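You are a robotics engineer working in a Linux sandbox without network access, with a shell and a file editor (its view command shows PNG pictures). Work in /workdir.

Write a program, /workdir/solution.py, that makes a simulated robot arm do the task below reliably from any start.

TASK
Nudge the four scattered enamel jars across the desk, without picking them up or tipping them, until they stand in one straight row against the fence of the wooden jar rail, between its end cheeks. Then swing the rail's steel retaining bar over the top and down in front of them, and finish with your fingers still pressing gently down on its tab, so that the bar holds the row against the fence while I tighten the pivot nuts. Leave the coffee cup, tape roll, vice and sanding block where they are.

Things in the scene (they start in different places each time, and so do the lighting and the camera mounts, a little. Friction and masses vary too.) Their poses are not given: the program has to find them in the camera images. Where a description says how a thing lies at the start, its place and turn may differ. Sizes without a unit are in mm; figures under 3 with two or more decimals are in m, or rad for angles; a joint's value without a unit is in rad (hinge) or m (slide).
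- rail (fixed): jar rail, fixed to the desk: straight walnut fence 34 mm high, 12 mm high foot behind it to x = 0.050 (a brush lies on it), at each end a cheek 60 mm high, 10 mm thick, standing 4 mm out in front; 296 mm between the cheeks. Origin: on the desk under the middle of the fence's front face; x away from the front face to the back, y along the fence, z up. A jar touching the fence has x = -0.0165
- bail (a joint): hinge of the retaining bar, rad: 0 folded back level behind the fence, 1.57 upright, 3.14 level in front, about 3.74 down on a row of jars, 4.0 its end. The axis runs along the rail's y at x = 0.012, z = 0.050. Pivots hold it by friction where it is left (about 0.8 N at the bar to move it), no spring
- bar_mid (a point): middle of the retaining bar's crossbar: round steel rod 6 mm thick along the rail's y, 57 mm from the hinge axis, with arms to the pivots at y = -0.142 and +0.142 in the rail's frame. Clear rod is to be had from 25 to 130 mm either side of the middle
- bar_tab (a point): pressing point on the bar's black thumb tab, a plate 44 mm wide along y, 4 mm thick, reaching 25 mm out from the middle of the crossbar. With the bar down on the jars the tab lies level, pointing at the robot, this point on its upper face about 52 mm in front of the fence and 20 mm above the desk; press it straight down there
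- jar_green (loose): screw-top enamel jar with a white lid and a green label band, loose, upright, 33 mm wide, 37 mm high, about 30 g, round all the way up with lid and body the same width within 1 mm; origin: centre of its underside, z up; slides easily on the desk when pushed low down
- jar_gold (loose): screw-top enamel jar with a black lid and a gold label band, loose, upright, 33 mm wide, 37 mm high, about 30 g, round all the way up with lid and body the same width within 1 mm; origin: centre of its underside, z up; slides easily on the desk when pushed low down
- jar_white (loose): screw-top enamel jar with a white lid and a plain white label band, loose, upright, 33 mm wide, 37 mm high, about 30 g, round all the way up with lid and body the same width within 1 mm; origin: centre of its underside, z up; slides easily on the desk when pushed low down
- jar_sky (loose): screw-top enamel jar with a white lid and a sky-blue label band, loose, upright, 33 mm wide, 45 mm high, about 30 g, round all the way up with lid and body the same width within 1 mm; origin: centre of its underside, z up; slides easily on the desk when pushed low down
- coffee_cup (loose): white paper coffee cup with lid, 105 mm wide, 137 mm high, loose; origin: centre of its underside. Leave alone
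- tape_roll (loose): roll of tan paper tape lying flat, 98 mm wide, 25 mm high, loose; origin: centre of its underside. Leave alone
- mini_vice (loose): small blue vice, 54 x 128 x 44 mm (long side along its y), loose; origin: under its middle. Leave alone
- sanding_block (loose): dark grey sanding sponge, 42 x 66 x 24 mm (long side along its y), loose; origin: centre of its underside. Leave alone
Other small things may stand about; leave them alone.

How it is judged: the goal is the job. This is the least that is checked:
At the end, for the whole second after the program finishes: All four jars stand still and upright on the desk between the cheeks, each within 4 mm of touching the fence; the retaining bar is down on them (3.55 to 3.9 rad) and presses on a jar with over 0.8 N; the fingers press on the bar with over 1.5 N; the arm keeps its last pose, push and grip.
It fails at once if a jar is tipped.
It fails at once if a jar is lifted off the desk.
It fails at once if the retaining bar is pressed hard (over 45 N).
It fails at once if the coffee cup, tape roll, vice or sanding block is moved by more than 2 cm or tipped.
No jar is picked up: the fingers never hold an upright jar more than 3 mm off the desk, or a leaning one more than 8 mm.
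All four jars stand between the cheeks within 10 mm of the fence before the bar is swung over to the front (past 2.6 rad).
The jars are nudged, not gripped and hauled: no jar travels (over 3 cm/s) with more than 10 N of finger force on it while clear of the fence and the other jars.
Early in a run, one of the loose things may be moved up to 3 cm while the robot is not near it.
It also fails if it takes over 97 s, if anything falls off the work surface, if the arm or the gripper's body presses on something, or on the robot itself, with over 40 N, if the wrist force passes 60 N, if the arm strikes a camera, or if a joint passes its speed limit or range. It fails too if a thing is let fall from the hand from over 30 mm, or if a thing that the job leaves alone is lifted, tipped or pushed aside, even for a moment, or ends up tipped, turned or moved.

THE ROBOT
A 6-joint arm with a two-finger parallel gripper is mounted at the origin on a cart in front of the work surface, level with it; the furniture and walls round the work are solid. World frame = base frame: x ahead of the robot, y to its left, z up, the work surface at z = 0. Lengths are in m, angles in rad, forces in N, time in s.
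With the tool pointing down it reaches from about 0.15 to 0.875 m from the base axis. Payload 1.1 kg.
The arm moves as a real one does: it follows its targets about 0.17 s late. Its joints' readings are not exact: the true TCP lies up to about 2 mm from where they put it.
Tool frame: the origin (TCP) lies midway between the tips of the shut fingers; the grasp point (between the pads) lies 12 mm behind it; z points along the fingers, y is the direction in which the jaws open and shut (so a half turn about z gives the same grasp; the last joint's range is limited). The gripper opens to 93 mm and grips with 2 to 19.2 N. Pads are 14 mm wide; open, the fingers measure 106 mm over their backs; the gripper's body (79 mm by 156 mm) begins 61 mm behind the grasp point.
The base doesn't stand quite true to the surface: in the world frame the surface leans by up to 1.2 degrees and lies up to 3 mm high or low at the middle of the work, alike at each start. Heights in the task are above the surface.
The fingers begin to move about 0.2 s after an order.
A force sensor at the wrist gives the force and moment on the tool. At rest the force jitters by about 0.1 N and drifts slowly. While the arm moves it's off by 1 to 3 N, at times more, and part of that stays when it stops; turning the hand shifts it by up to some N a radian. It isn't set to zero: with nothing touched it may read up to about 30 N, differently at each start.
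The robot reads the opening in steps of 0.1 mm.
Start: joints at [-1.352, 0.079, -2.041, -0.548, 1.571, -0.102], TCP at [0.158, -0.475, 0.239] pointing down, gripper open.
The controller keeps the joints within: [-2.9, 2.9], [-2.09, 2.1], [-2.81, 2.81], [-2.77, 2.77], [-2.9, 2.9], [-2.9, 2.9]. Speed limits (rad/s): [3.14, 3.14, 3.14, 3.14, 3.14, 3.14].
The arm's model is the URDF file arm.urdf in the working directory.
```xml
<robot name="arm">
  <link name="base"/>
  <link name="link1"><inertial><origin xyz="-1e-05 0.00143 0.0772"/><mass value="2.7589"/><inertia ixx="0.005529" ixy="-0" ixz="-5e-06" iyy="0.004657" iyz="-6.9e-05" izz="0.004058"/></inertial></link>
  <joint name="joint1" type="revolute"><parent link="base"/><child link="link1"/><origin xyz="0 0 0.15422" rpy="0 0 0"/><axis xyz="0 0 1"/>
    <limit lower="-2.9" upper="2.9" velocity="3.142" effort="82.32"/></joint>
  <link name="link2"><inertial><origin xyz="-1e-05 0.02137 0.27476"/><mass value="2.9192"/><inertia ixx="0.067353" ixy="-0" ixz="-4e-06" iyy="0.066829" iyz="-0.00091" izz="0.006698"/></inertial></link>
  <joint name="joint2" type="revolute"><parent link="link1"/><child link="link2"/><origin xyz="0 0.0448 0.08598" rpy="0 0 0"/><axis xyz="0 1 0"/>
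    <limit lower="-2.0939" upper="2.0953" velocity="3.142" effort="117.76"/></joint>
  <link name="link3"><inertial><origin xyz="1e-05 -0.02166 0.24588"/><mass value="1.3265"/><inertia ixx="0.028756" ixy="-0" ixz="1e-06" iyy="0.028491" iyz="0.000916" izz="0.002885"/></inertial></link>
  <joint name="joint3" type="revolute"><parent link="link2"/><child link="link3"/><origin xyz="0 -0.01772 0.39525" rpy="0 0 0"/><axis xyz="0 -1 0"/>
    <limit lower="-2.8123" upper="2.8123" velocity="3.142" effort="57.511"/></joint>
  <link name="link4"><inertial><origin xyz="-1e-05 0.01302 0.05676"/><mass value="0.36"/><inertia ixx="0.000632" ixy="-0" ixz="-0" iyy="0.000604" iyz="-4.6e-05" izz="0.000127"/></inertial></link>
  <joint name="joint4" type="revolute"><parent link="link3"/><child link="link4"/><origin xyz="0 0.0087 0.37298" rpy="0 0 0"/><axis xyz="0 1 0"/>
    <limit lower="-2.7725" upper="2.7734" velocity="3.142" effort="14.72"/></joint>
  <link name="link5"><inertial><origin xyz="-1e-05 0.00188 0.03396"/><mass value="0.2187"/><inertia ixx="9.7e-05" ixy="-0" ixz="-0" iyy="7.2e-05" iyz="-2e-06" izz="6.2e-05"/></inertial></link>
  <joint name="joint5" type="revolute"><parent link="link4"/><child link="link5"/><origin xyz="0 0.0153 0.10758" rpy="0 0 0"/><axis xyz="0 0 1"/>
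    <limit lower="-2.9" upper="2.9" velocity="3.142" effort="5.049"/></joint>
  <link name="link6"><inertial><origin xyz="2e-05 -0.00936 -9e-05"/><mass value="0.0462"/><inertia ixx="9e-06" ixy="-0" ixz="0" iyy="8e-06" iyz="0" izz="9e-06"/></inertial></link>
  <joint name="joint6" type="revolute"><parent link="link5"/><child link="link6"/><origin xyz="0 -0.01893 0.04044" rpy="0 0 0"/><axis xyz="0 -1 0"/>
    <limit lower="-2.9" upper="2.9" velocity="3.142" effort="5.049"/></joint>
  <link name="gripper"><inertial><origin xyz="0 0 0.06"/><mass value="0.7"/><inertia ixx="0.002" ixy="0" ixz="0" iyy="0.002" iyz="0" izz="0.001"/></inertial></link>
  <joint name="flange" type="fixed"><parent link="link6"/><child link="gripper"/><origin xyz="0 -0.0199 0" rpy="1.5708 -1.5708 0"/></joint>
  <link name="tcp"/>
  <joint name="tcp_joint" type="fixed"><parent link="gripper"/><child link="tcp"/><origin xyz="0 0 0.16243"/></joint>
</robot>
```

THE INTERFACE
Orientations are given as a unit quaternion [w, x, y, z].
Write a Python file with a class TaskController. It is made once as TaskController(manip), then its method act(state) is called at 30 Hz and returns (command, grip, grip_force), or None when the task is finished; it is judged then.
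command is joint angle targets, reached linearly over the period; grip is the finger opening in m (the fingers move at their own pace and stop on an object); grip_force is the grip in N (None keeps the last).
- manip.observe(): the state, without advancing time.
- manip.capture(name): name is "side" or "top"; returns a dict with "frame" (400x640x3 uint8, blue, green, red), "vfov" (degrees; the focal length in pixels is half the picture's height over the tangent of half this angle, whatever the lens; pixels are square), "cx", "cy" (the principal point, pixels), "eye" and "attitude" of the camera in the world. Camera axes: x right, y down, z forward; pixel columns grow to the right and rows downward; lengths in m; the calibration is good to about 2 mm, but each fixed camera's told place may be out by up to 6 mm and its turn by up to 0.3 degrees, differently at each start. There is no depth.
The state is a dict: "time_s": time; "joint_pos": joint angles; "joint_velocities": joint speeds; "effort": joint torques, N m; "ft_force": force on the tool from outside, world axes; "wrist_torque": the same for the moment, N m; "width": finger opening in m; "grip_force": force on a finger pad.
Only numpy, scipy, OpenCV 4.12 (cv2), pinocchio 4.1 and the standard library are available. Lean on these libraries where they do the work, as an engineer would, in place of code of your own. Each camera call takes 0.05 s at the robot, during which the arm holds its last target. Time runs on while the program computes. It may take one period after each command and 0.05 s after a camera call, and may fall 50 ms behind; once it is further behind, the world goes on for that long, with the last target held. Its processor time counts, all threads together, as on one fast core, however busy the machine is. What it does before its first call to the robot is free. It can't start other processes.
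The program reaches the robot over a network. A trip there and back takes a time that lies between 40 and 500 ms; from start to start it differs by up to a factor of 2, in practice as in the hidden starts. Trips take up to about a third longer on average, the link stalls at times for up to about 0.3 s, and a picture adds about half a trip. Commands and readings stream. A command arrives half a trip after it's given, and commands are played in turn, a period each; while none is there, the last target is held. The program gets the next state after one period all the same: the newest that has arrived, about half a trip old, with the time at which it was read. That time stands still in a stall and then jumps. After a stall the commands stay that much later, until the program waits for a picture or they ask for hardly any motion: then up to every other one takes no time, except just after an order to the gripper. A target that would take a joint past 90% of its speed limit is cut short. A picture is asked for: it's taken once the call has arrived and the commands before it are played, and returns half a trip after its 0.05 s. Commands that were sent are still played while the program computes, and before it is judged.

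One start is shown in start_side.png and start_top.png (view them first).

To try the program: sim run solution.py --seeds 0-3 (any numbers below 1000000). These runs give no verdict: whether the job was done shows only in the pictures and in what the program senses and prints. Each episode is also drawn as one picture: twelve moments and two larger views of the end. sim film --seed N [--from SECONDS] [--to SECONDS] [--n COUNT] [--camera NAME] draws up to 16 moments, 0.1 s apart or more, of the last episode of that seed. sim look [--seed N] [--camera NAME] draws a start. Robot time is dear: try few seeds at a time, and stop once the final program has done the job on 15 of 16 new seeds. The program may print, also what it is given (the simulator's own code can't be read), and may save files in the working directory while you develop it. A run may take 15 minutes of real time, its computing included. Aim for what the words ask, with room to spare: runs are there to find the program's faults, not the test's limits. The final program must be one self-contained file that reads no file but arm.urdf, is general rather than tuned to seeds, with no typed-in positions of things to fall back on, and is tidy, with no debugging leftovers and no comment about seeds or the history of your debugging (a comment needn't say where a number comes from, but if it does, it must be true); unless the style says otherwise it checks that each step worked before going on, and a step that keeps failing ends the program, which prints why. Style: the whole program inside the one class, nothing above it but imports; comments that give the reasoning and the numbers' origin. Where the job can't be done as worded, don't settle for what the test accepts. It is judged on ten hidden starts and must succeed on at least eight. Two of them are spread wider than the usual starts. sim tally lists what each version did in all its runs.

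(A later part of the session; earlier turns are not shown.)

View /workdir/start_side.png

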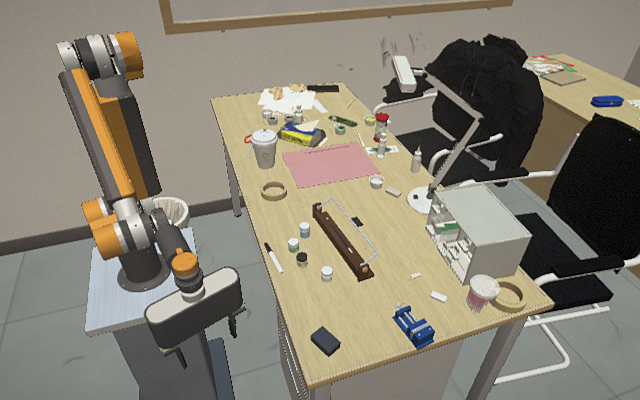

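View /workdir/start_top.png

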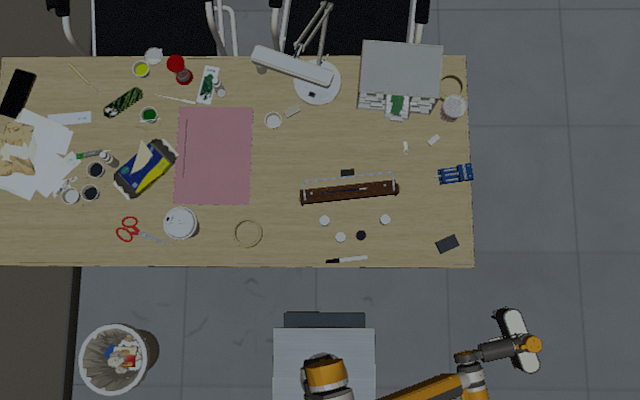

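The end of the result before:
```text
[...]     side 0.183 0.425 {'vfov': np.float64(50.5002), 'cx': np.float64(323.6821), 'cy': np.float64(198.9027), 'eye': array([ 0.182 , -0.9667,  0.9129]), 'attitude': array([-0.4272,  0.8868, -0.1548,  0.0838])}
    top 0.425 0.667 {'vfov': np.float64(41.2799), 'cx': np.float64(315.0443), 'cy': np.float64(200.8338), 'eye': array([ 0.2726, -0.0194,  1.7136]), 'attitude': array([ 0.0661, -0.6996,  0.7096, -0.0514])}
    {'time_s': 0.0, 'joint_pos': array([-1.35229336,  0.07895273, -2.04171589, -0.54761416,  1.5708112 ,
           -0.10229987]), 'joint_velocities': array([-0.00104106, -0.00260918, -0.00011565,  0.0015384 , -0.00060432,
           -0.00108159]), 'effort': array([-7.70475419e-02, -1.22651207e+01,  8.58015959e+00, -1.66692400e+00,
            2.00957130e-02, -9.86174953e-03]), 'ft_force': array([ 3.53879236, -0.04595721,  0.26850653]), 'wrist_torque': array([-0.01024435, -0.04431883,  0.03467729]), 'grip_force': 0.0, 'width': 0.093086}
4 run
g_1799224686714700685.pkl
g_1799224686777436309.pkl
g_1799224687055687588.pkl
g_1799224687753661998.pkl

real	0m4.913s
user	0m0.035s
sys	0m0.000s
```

```bash
cd /workdir; cat > dev/u.py <<'E'
import pickle,glob,cv2,numpy as np
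from scipy.spatial.transform import Rotation as Rot
def KR(c):
    f=200/np.tan(np.radians(c['vfov'])/2)
    q=c['attitude'];R=Rot.from_quat([q[1],q[2],q[3],q[0]]).as_matrix()
    return np.array([[f,0,c['cx']],[0,f,c['cy']],[0,0,1]]),R,np.array(c['eye'])
def proj(c,P):
    K,R,e=KR(c);p=(np.asarray(P)-e)@R@K.T
    return p[...,:2]/p[...,2:]
def rect(c,z,x0=.25,x1=.75,y0=-.45,y1=.3,r=.001):
    X,Y=np.meshgrid(np.arange(x1,x0,-r),np.arange(y1,y0,-r),indexing='ij')
    uv=proj(c,np.stack([X,Y,X*0+z],-1)).astype(np.float32)
    return cv2.remap(c['frame'],uv[...,0],uv[...,1],cv2.INTER_CUBIC)
E
python3 -c "
import sys;sys.path.insert(0,'dev')
from u import *
fs=sorted(glob.glob('dev/data/g_*'))
rows=[]
for f in fs[:3]:
    d=pickle.load(open(f,'rb'));print(d['top']['eye'])
    rows.append(np.hstack([rect(d['top'],.037),rect(d['side'],.037)]))
cv2.imwrite('/tmp/a.png',np.vstack(rows))
print(np.std(d['top']['frame'].astype(float)-d['top2']['frame']))
"; python3 - <<'E'
import pinocchio as pin,numpy as np
m=pin.buildModelFromUrdf('/workdir/arm.urdf');d=m.createData()
q=np.array([-1.352, 0.079, -2.041, -0.548, 1.571, -0.102])
pin.framesForwardKinematics(m,d,q);print(d.oMf[m.getFrameId('tcp')]);print([d.oMi[i].translation.round(3) for i in range(7)])
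E
```

View /tmp/a.png

```text
[ 0.27099937 -0.0110227   1.68997315]
[ 0.27255458 -0.01940825  1.71360707]
[ 2.71229514e-01 -4.16132653e-04  1.69465189e+00]
2.1865038003202977
  R =
    0.315319    -0.948986 -5.89596e-05
   -0.948985    -0.315319   0.00122034
 -0.00117668 -0.000328845    -0.999999
  p =  0.157801 -0.474152  0.238081

[array([0., 0., 0.]), array([0.   , 0.   , 0.154]), array([0.044, 0.01 , 0.24 ]), array([ 0.033, -0.025,  0.634]), array([ 0.111, -0.333,  0.44 ]), array([ 0.149, -0.435,  0.439]), array([ 0.158, -0.474,  0.42 ])]
```

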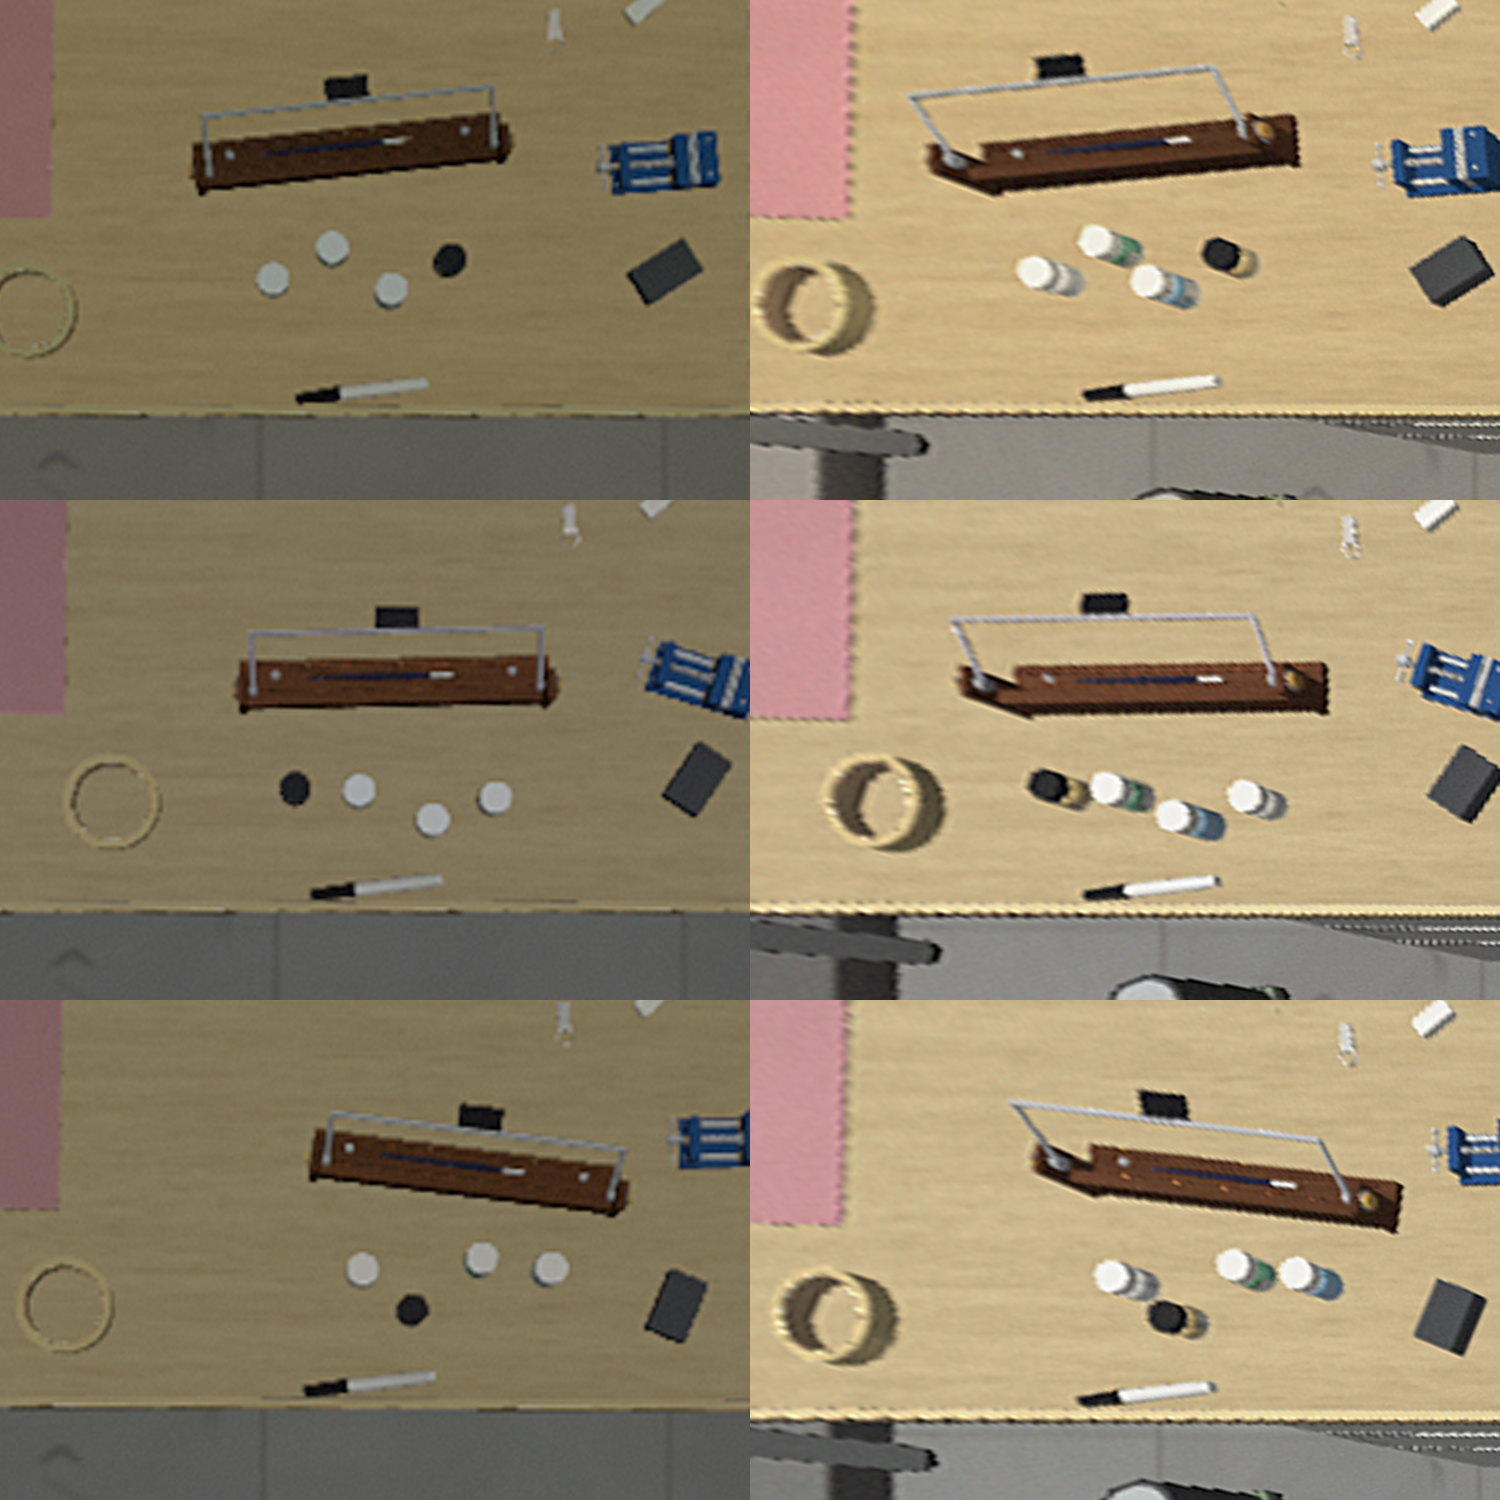

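```bash
cd /workdir; cat > dev/probe.py <<'E'
import pickle, numpy as np, pinocchio as pin
from scipy.spatial.transform import Rotation as Rot, Slerp
class TaskController:
    def __init__(s, m):
        s.m=m; s.mod=pin.buildModelFromUrdf('arm.urdf'); s.d=s.mod.createData(); s.f=s.mod.getFrameId('tcp')
        s.g=s.run(); s.w=.093; s.log=[]; s.shots=[]; s.q=None; s.tag=''
    def fk(s,q):
        pin.framesForwardKinematics(s.mod,s.d,q); T=s.d.oMf[s.f]; return T.translation.copy(),T.rotation.copy()
    def ik(s,p,R,q):
        for _ in range(30):
            a,B=s.fk(q); e=np.r_[p-a,pin.log3(R@B.T)]
            if np.abs(e).max()<1e-6:break
            J=pin.computeFrameJacobian(s.mod,s.d,q,s.f,pin.LOCAL_WORLD_ALIGNED)
            q=q+J.T@np.linalg.solve(J@J.T+1e-6*np.eye(6),e)
        return q
    def R(s,yaw,tilt=0,spin=0):
        return (Rot.from_euler('z',yaw)*Rot.from_euler('y',-tilt)*Rot.from_euler('z',spin)).as_matrix()@np.diag([1,-1,-1])
    def move(s,p,R,T):
        p=np.array(p,float);a,A=s.fk(s.q);sl=Slerp([0,1],Rot.from_matrix([A,R]));n=int(T*30)
        for i in range(1,n+1):
            u=i/n;u=u*u*(3-2*u);s.q=s.ik(a+(p-a)*u,sl(u).as_matrix(),s.q);yield
    def wait(s,T):
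        for i in range(int(T*30)):yield
    def shot(s,name,cams=('top','side')):
        yield from s.wait(.5)
        s.shots.append((name,{c:s.m.capture(c) for c in cams},s.m.observe()))
    def touch(s,x,y,R,v):
        s.tag='go'
        yield from s.move([x,y,.02],R,1.5); yield from s.wait(.6)
        f0=s.st['ft_force'].copy(); z=.02; s.tag=f'touch{x}_{y}'
        while s.st['ft_force'][2]-f0[2]<4 and z>-.02:
            z-=v/30; s.q=s.ik(np.array([x,y,z]),R,s.q); yield
        yield from s.wait(1)
        s.tag='go'
        yield from s.move([x,y,.08],R,.8)
    def run(s):
        yield from s.shot('start')
        s.w=.03
        yield from s.move([.3,-.6,.55],s.R(-1.85,.75),2.5); yield from s.shot('c0',['side'])
        yield from s.move([.3,-.6,.55],s.R(-1.85,.75,.78),1); yield from s.shot('c45',['side'])
        s.w=0
        yield from s.move([.3,-.6,.55],s.R(-1.85,.75,1.57),1); yield from s.shot('c90',['side'])
        s.w=.04
        yield from s.move([.41,-.2,.15],s.R(0,0),3)
        yield from s.move([.41,-.2,.03],s.R(0,0),1); yield from s.shot('down')
        yield from s.move([.41,-.2,.03],s.R(0,.8),1.5); yield from s.shot('tilt')
        s.w=0
        yield from s.shot('tiltshut')
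        yield from s.move([.41,-.2,.03],s.R(0,0,1.57),1.5); yield from s.shot('spin')
        yield from s.move([.41,-.2,.08],s.R(0,0),1.5)
        yield from s.touch(.41,-.22,s.R(0),.01)
        yield from s.move([.41,.12,.08],s.R(0,0),1.5)
        yield from s.touch(.41,.12,s.R(0),.015)
        yield from s.move([.41,.12,.15],s.R(0,0),.6)
        yield from s.move([.72,.1,.15],s.R(0,0),1.5)
        yield from s.touch(.72,.1,s.R(0),.01)
        pickle.dump((s.log,s.shots),open('/workdir/dev/data/probe.pkl','wb'))
    def act(s,st):
        s.st=st
        if s.q is None:s.q=np.array(st['joint_pos'])
        try: next(s.g)
        except StopIteration: return None
        s.log.append((s.tag,st,s.fk(s.q)[0],s.fk(np.array(st['joint_pos']))[0]))
        return s.q,s.w,10
E
sim run dev/probe.py --seeds 1
```

```text
seed 1: stopped at 31.35 s: the force at the wrist passed 60 N (31.35 s)
  peaks (forces smoothed over 0.04 s; joint_speed as a share of its limit): {'wrist_N': 60.82, 'joint_speed': 0.51}
seed 1 drawn, picture: /workdir/pics/film_5_1.png
1 run
```

View /workdir/pics/film_5_1.png

```bash
cd /workdir; ls dev/data; sim film --seed 1 --from 27 --to 31.4 --n 8
```

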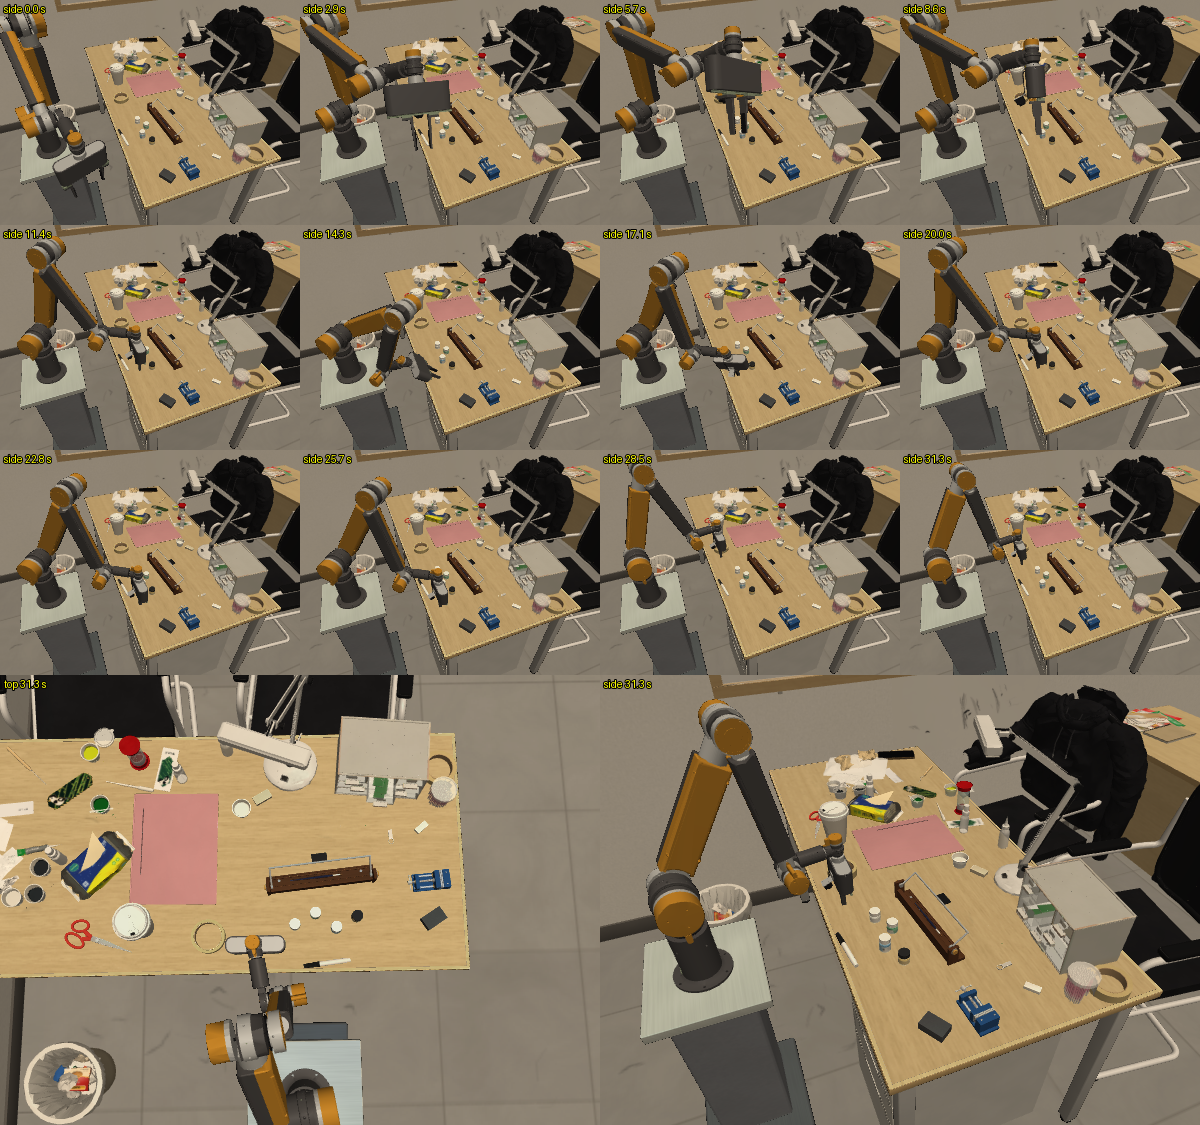

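```text
g_1799224686714700685.pkl
g_1799224686777436309.pkl
g_1799224687055687588.pkl
g_1799224687753661998.pkl
picture: /workdir/pics/part_0_1.png
```

```bash
cd /workdir; python3 - <<'E'
s=open('dev/probe.py').read()
s=s.replace("        pickle.dump((s.log,s.shots),open('/workdir/dev/data/probe.pkl','wb'))\n","")
s=s.replace("        yield from s.move([x,y,.08],R,.8)\n","        yield from s.move([x,y,.08],R,.8)\n        pickle.dump((s.log,s.shots),open('/workdir/dev/data/probe.pkl','wb'))\n")
s=s.replace("[x,y,.02]","[x,y,.012]").replace("z=.02;","z=.012;").replace("<4 and","<2.5 and")
s=s.replace("s.R(0),.01)","s.R(0),.004)").replace("s.R(0),.015)","s.R(0),.004)")
s=s.replace("        yield from s.move([.41,-.2,.08],s.R(0,0),1.5)\n","        yield from s.move([.41,-.2,.08],s.R(0,0),1.5)\n        pickle.dump((s.log,s.shots),open('/workdir/dev/data/probe.pkl','wb'))\n")
open('dev/probe.py','w').write(s)
E
sim run dev/probe.py --seeds 1; python3 - <<'E'
import sys;sys.path.insert(0,'/workdir/dev')
from u import *
log,shots=pickle.load(open('/workdir/dev/data/probe.pkl','rb'))
S={n:(c,st) for n,c,st in shots}
t=[]
for n in ['c0','c45','c90']:
    c=S[n][0]['side'];u,v=proj(c,[.3,-.6,.55]).astype(int);print(u,v,np.linalg.norm(c['eye']-[.3,-.6,.55]))
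    t.append(cv2.resize(c['frame'][v-170:v+20,u-70:u+70],None,fx=4,fy=4,interpolation=cv2.INTER_CUBIC))
cv2.imwrite('/tmp/a.png',np.hstack(t))
rows=[]
for cam in ['top','side']:
  t=[]
  for n in ['down','tilt','tiltshut','spin']:
    c=S[n][0][cam];uv=proj(c,[.41,-.2,.03]);u,v=uv.astype(int)
    im=cv2.resize(c['frame'][v-40:v+30,u-35:u+35],None,fx=6,fy=6,interpolation=cv2.INTER_CUBIC)
    cv2.circle(im,tuple(((uv-[u-35,v-40]+.5)*6).astype(int)),3,(0,0,255),-1);t.append(im)
  rows.append(np.hstack(t))
cv2.imwrite('/tmp/b.png',np.vstack(rows))
tags=[]
for l in log:
    if l[0].startswith('touch') and l[0] not in tags: tags.append(l[0])
for tg in tags:
    L=[l for l in log if l[0]==tg];print(tg)
    for l in L[:-50:10]+L[-50::2]: print(round(l[1]['time_s'],3),(l[2]*1e3).round(2),(l[3]*1e3).round(2),(l[1]['ft_force']-L[0][1]['ft_force']).round(2))
E
```

View /tmp/a.png

View /tmp/b.png

```text
seed 1: ran (44.43 s)
  peaks (forces smoothed over 0.04 s; joint_speed as a share of its limit): {'wrist_N': 20.22, 'joint_speed': 0.51}
seed 1 drawn, picture: /workdir/pics/film_6_1.png
1 run
300 236 0.526277122510278
300 236 0.526277122510278
300 236 0.526277122510278
touch0.41_-0.22
22.0 [ 410.   -220.     11.87] [ 410.07 -220.03   12.15] [0. 0. 0.]
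22.333 [ 410.   -220.     10.53] [ 409.99 -220.01   11.76] [-0.05  0.03  0.08]
22.667 [ 410.  -220.     9.2] [ 410.02 -220.04   10.47] [ 0.   -0.05 -0.03]
23.0 [ 410.   -220.      7.87] [ 410.   -220.02    9.13] [-0.04  0.07  0.08]
23.333 [ 410.   -220.      6.53] [ 409.99 -220.02    7.8 ] [-0.13  0.15  0.16]
23.667 [ 410.  -220.     5.2] [ 409.99 -220.02    6.47] [-0.08 -0.02 -0.01]
24.0 [ 410.   -220.      3.87] [ 409.99 -220.01    5.13] [ 0.08  0.35 -0.04]
24.333 [ 410.   -220.      2.53] [ 410.   -219.99    3.8 ] [ 0.   -0.09 -0.05]
24.667 [ 410.  -220.     1.2] [ 410.01 -219.99    2.46] [ 0.    0.09 -0.08]
24.867 [ 4.1e+02 -2.2e+02  4.0e-01] [ 410.01 -220.      1.66] [-0.06  0.08 -0.03]
24.933 [ 4.1e+02 -2.2e+02  1.3e-01] [ 410.01 -220.      1.4 ] [-0.01  0.11 -0.1 ]
25.0 [ 4.1e+02 -2.2e+02 -1.3e-01] [ 410.   -220.      1.13] [ 0.16 -0.11 -0.1 ]
25.067 [ 4.1e+02 -2.2e+02 -4.0e-01] [ 410.   -220.      0.86] [ 0.07 -0.09 -0.07]
25.133 [ 410.   -220.     -0.67] [ 410.01 -219.99    0.6 ] [ 0.03  0.2  -0.03]
25.2 [ 410.   -220.     -0.93] [ 4.1001e+02 -2.2000e+02  3.3000e-01] [ 0.1   0.02 -0.04]
25.267 [ 410.  -220.    -1.2] [ 4.1001e+02 -2.2000e+02  6.0000e-02] [ 0.16 -0.07  0.07]
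25.333 [ 410.   -220.     -1.47] [ 4.1001e+02 -2.1999e+02 -2.0000e-01] [0.12 0.06 0.  ]
25.4 [ 410.   -220.     -1.73] [ 410.01 -220.     -0.47] [0.01 0.06 0.04]
25.467 [ 410. -220.   -2.] [ 410.01 -219.99   -0.74] [-0.1  -0.03 -0.03]
25.533 [ 410.   -220.     -2.13] [ 410.03 -220.01   -0.95] [-1.05  0.81  2.57]
25.6 [ 410.   -220.     -2.13] [ 410.07 -220.04   -1.  ] [-3.32  2.26  6.31]
25.658 [ 410.   -220.     -2.13] [ 410.1  -220.06   -1.05] [-5.06  3.21  9.  ]
25.733 [ 410.   -220.     -2.13] [ 410.13 -220.08   -1.09] [-7.01  4.57 12.43]
25.8 [ 410.   -220.     -2.13] [ 410.15 -220.09   -1.11] [-8.17  5.34 13.98]
25.867 [ 410.   -220.     -2.13] [ 410.16 -220.09   -1.12] [-8.74  5.78 14.42]
25.933 [ 410.   -220.     -2.13] [ 410.16 -220.09   -1.12] [-8.93  5.87 14.87]
26.0 [ 410.   -220.     -2.13] [ 410.16 -220.1    -1.12] [-8.96  5.86 14.82]
26.067 [ 410.   -220.     -2.13] [ 410.16 -220.09   -1.12] [-9.08  5.9  14.85]
26.133 [ 410.   -220.     -2.13] [ 410.16 -220.1    -1.12] [-9.07  5.9  14.79]
26.2 [ 410.   -220.     -2.13] [ 410.16 -220.09   -1.12] [-9.05  5.95 14.9 ]
26.275 [ 410.   -220.     -2.13] [ 410.16 -220.1    -1.12] [-8.93  5.92 14.97]
26.333 [ 410.   -220.     -2.13] [ 410.16 -220.1    -1.12] [-8.95  5.87 14.97]
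26.4 [ 410.   -220.     -2.13] [ 410.16 -220.1    -1.12] [-8.92  5.96 14.92]
26.467 [ 410.   -220.     -2.13] [ 410.16 -220.09   -1.12] [-9.07  5.97 14.84]
touch0.41_0.12
30.933 [410.   120.    11.87] [410.04 120.01  12.12] [0. 0. 0.]
31.267 [410.   120.    10.53] [410.03 120.01  11.78] [-0.06  0.    0.05]
31.6 [410.  120.    9.2] [409.99 120.    10.45] [-0.26 -0.14 -0.08]
31.933 [410.   120.     7.87] [410.   120.     9.13] [-0.19 -0.05 -0.05]
32.267 [410.   120.     6.53] [410.  120.    7.8] [-0.33 -0.07  0.1 ]
32.333 [410.   120.     6.27] [410.   120.     7.53] [-0.18 -0.1   0.04]
32.4 [410. 120.   6.] [410.   120.     7.26] [-0.22 -0.1  -0.09]
32.467 [410.   120.     5.73] [410. 120.   7.] [-0.25  0.01  0.13]
32.533 [410.   120.     5.47] [410.   120.     6.73] [-0.29 -0.09 -0.  ]
32.6 [410.  120.    5.2] [410.   120.     6.46] [-0.2  -0.16 -0.11]
32.667 [410.   120.     4.93] [410.  120.    6.2] [-0.22 -0.1   0.06]
32.733 [410.   120.     4.67] [410.   120.     5.93] [-0.29 -0.26  0.06]
32.8 [410.  120.    4.4] [410.   120.     5.66] [-0.28  0.03  0.17]
32.867 [410.   120.     4.13] [410.  120.    5.4] [-0.08  0.04  0.08]
32.933 [410. 120.   4.] [410.05 120.01   5.23] [-2.54 -0.58  4.32]
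33.0 [410. 120.   4.] [410.1  120.02   5.18] [-5.12 -1.1   8.07]
33.067 [410. 120.   4.] [410.14 120.03   5.12] [-7.61 -1.52 11.58]
33.133 [410. 120.   4.] [410.16 120.04   5.08] [-10.24  -2.69  15.4 ]
33.208 [410. 120.   4.] [410.16 120.04   5.07] [-10.55  -2.67  16.41]
33.267 [410. 120.   4.] [410.17 120.04   5.07] [-10.74  -2.88  16.64]
33.333 [410. 120.   4.] [410.17 120.04   5.07] [-10.96  -2.81  16.95]
33.4 [410. 120.   4.] [410.17 120.04   5.07] [-11.09  -2.86  17.02]
33.467 [410. 120.   4.] [410.17 120.04   5.07] [-10.94  -2.82  17.05]
33.533 [410. 120.   4.] [410.17 120.04   5.07] [-11.03  -2.79  16.87]
33.6 [410. 120.   4.] [410.17 120.04   5.07] [-11.01  -2.89  16.99]
33.667 [410. 120.   4.] [410.17 120.04   5.07] [-10.94  -2.88  16.87]
33.733 [410. 120.   4.] [410.17 120.04   5.07] [-11.02  -2.88  17.02]
33.8 [410. 120.   4.] [410.17 120.04   5.07] [-10.86  -2.87  17.07]
33.867 [410. 120.   4.] [410.17 120.04   5.07] [-10.98  -2.86  16.88]
touch0.72_0.1
38.933 [720.   100.    11.87] [720.02 100.01  12.23] [0. 0. 0.]
39.267 [720.   100.    10.53] [720.03 100.01  11.8 ] [-0.11 -0.09 -0.03]
39.6 [720.  100.    9.2] [719.99 100.01  10.45] [-0.08 -0.31 -0.09]
39.85 [720.   100.     7.87] [720.   100.01   9.46] [-0.12 -0.09 -0.22]
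40.267 [720.   100.     6.53] [720.02 100.01   8.2 ] [ 0.01 -0.12 -0.2 ]
40.533 [720.   100.     5.47] [720.   100.     7.12] [-0.19 -0.07 -0.13]
40.6 [720.  100.    5.2] [720.   100.01   6.86] [ 0.   -0.11 -0.16]
40.667 [720.   100.     4.93] [720.   100.     6.59] [-0.13 -0.2  -0.2 ]
40.733 [720.   100.     4.67] [720.   100.01   6.33] [-0.   -0.32 -0.19]
40.8 [720.  100.    4.4] [720.   100.01   6.06] [-0.06 -0.12 -0.12]
40.875 [720.   100.     4.13] [720.   100.01   5.76] [-0.08 -0.02 -0.08]
40.933 [720.   100.     3.87] [720.   100.01   5.53] [-0.09 -0.24 -0.14]
41.0 [720.  100.    3.6] [720.   100.01   5.26] [ 0.14 -0.05 -0.05]
41.067 [720.   100.     3.33] [720.   100.01   5.  ] [ 0.08 -0.05 -0.07]
41.133 [720.   100.     3.07] [720.02 100.01   4.77] [-0.76 -0.2   1.18]
41.2 [720.   100.     2.93] [720.05 100.01   4.74] [-2.33 -0.34  2.7 ]
41.267 [720.   100.     2.93] [720.09 100.02   4.72] [-3.98 -0.53  4.31]
41.333 [720.   100.     2.93] [720.12 100.02   4.68] [-5.87 -0.71  6.32]
41.4 [720.   100.     2.93] [720.14 100.02   4.65] [-7.35 -0.91  7.69]
41.467 [720.   100.     2.93] [720.17 100.02   4.64] [-8.73 -1.06  9.23]
41.533 [720.   100.     2.93] [720.19 100.02   4.62] [-9.62 -1.11  9.91]
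41.6 [720.   100.     2.93] [720.19 100.03   4.62] [-9.78 -1.11 10.2 ]
41.667 [720.   100.     2.93] [720.19 100.02   4.61] [-10.13  -1.08  10.31]
41.733 [720.   100.     2.93] [720.2  100.02   4.61] [-10.2   -1.22  10.39]
41.8 [720.   100.     2.93] [720.2  100.02   4.61] [-10.26  -1.17  10.48]
41.867 [720.   100.     2.93] [720.2  100.02   4.61] [-10.18  -1.27  10.44]
41.933 [720.   100.     2.93] [720.2  100.03   4.61] [-10.32  -1.18  10.52]
41.992 [720.   100.     2.93] [720.2  100.02   4.61] [-10.24  -1.13  10.44]
42.067 [720.   100.     2.93] [720.2  100.03   4.61] [-10.21  -1.15  10.32]
42.133 [720.   100.     2.93] [720.2  100.02   4.61] [-10.31  -1.17  10.56]
```

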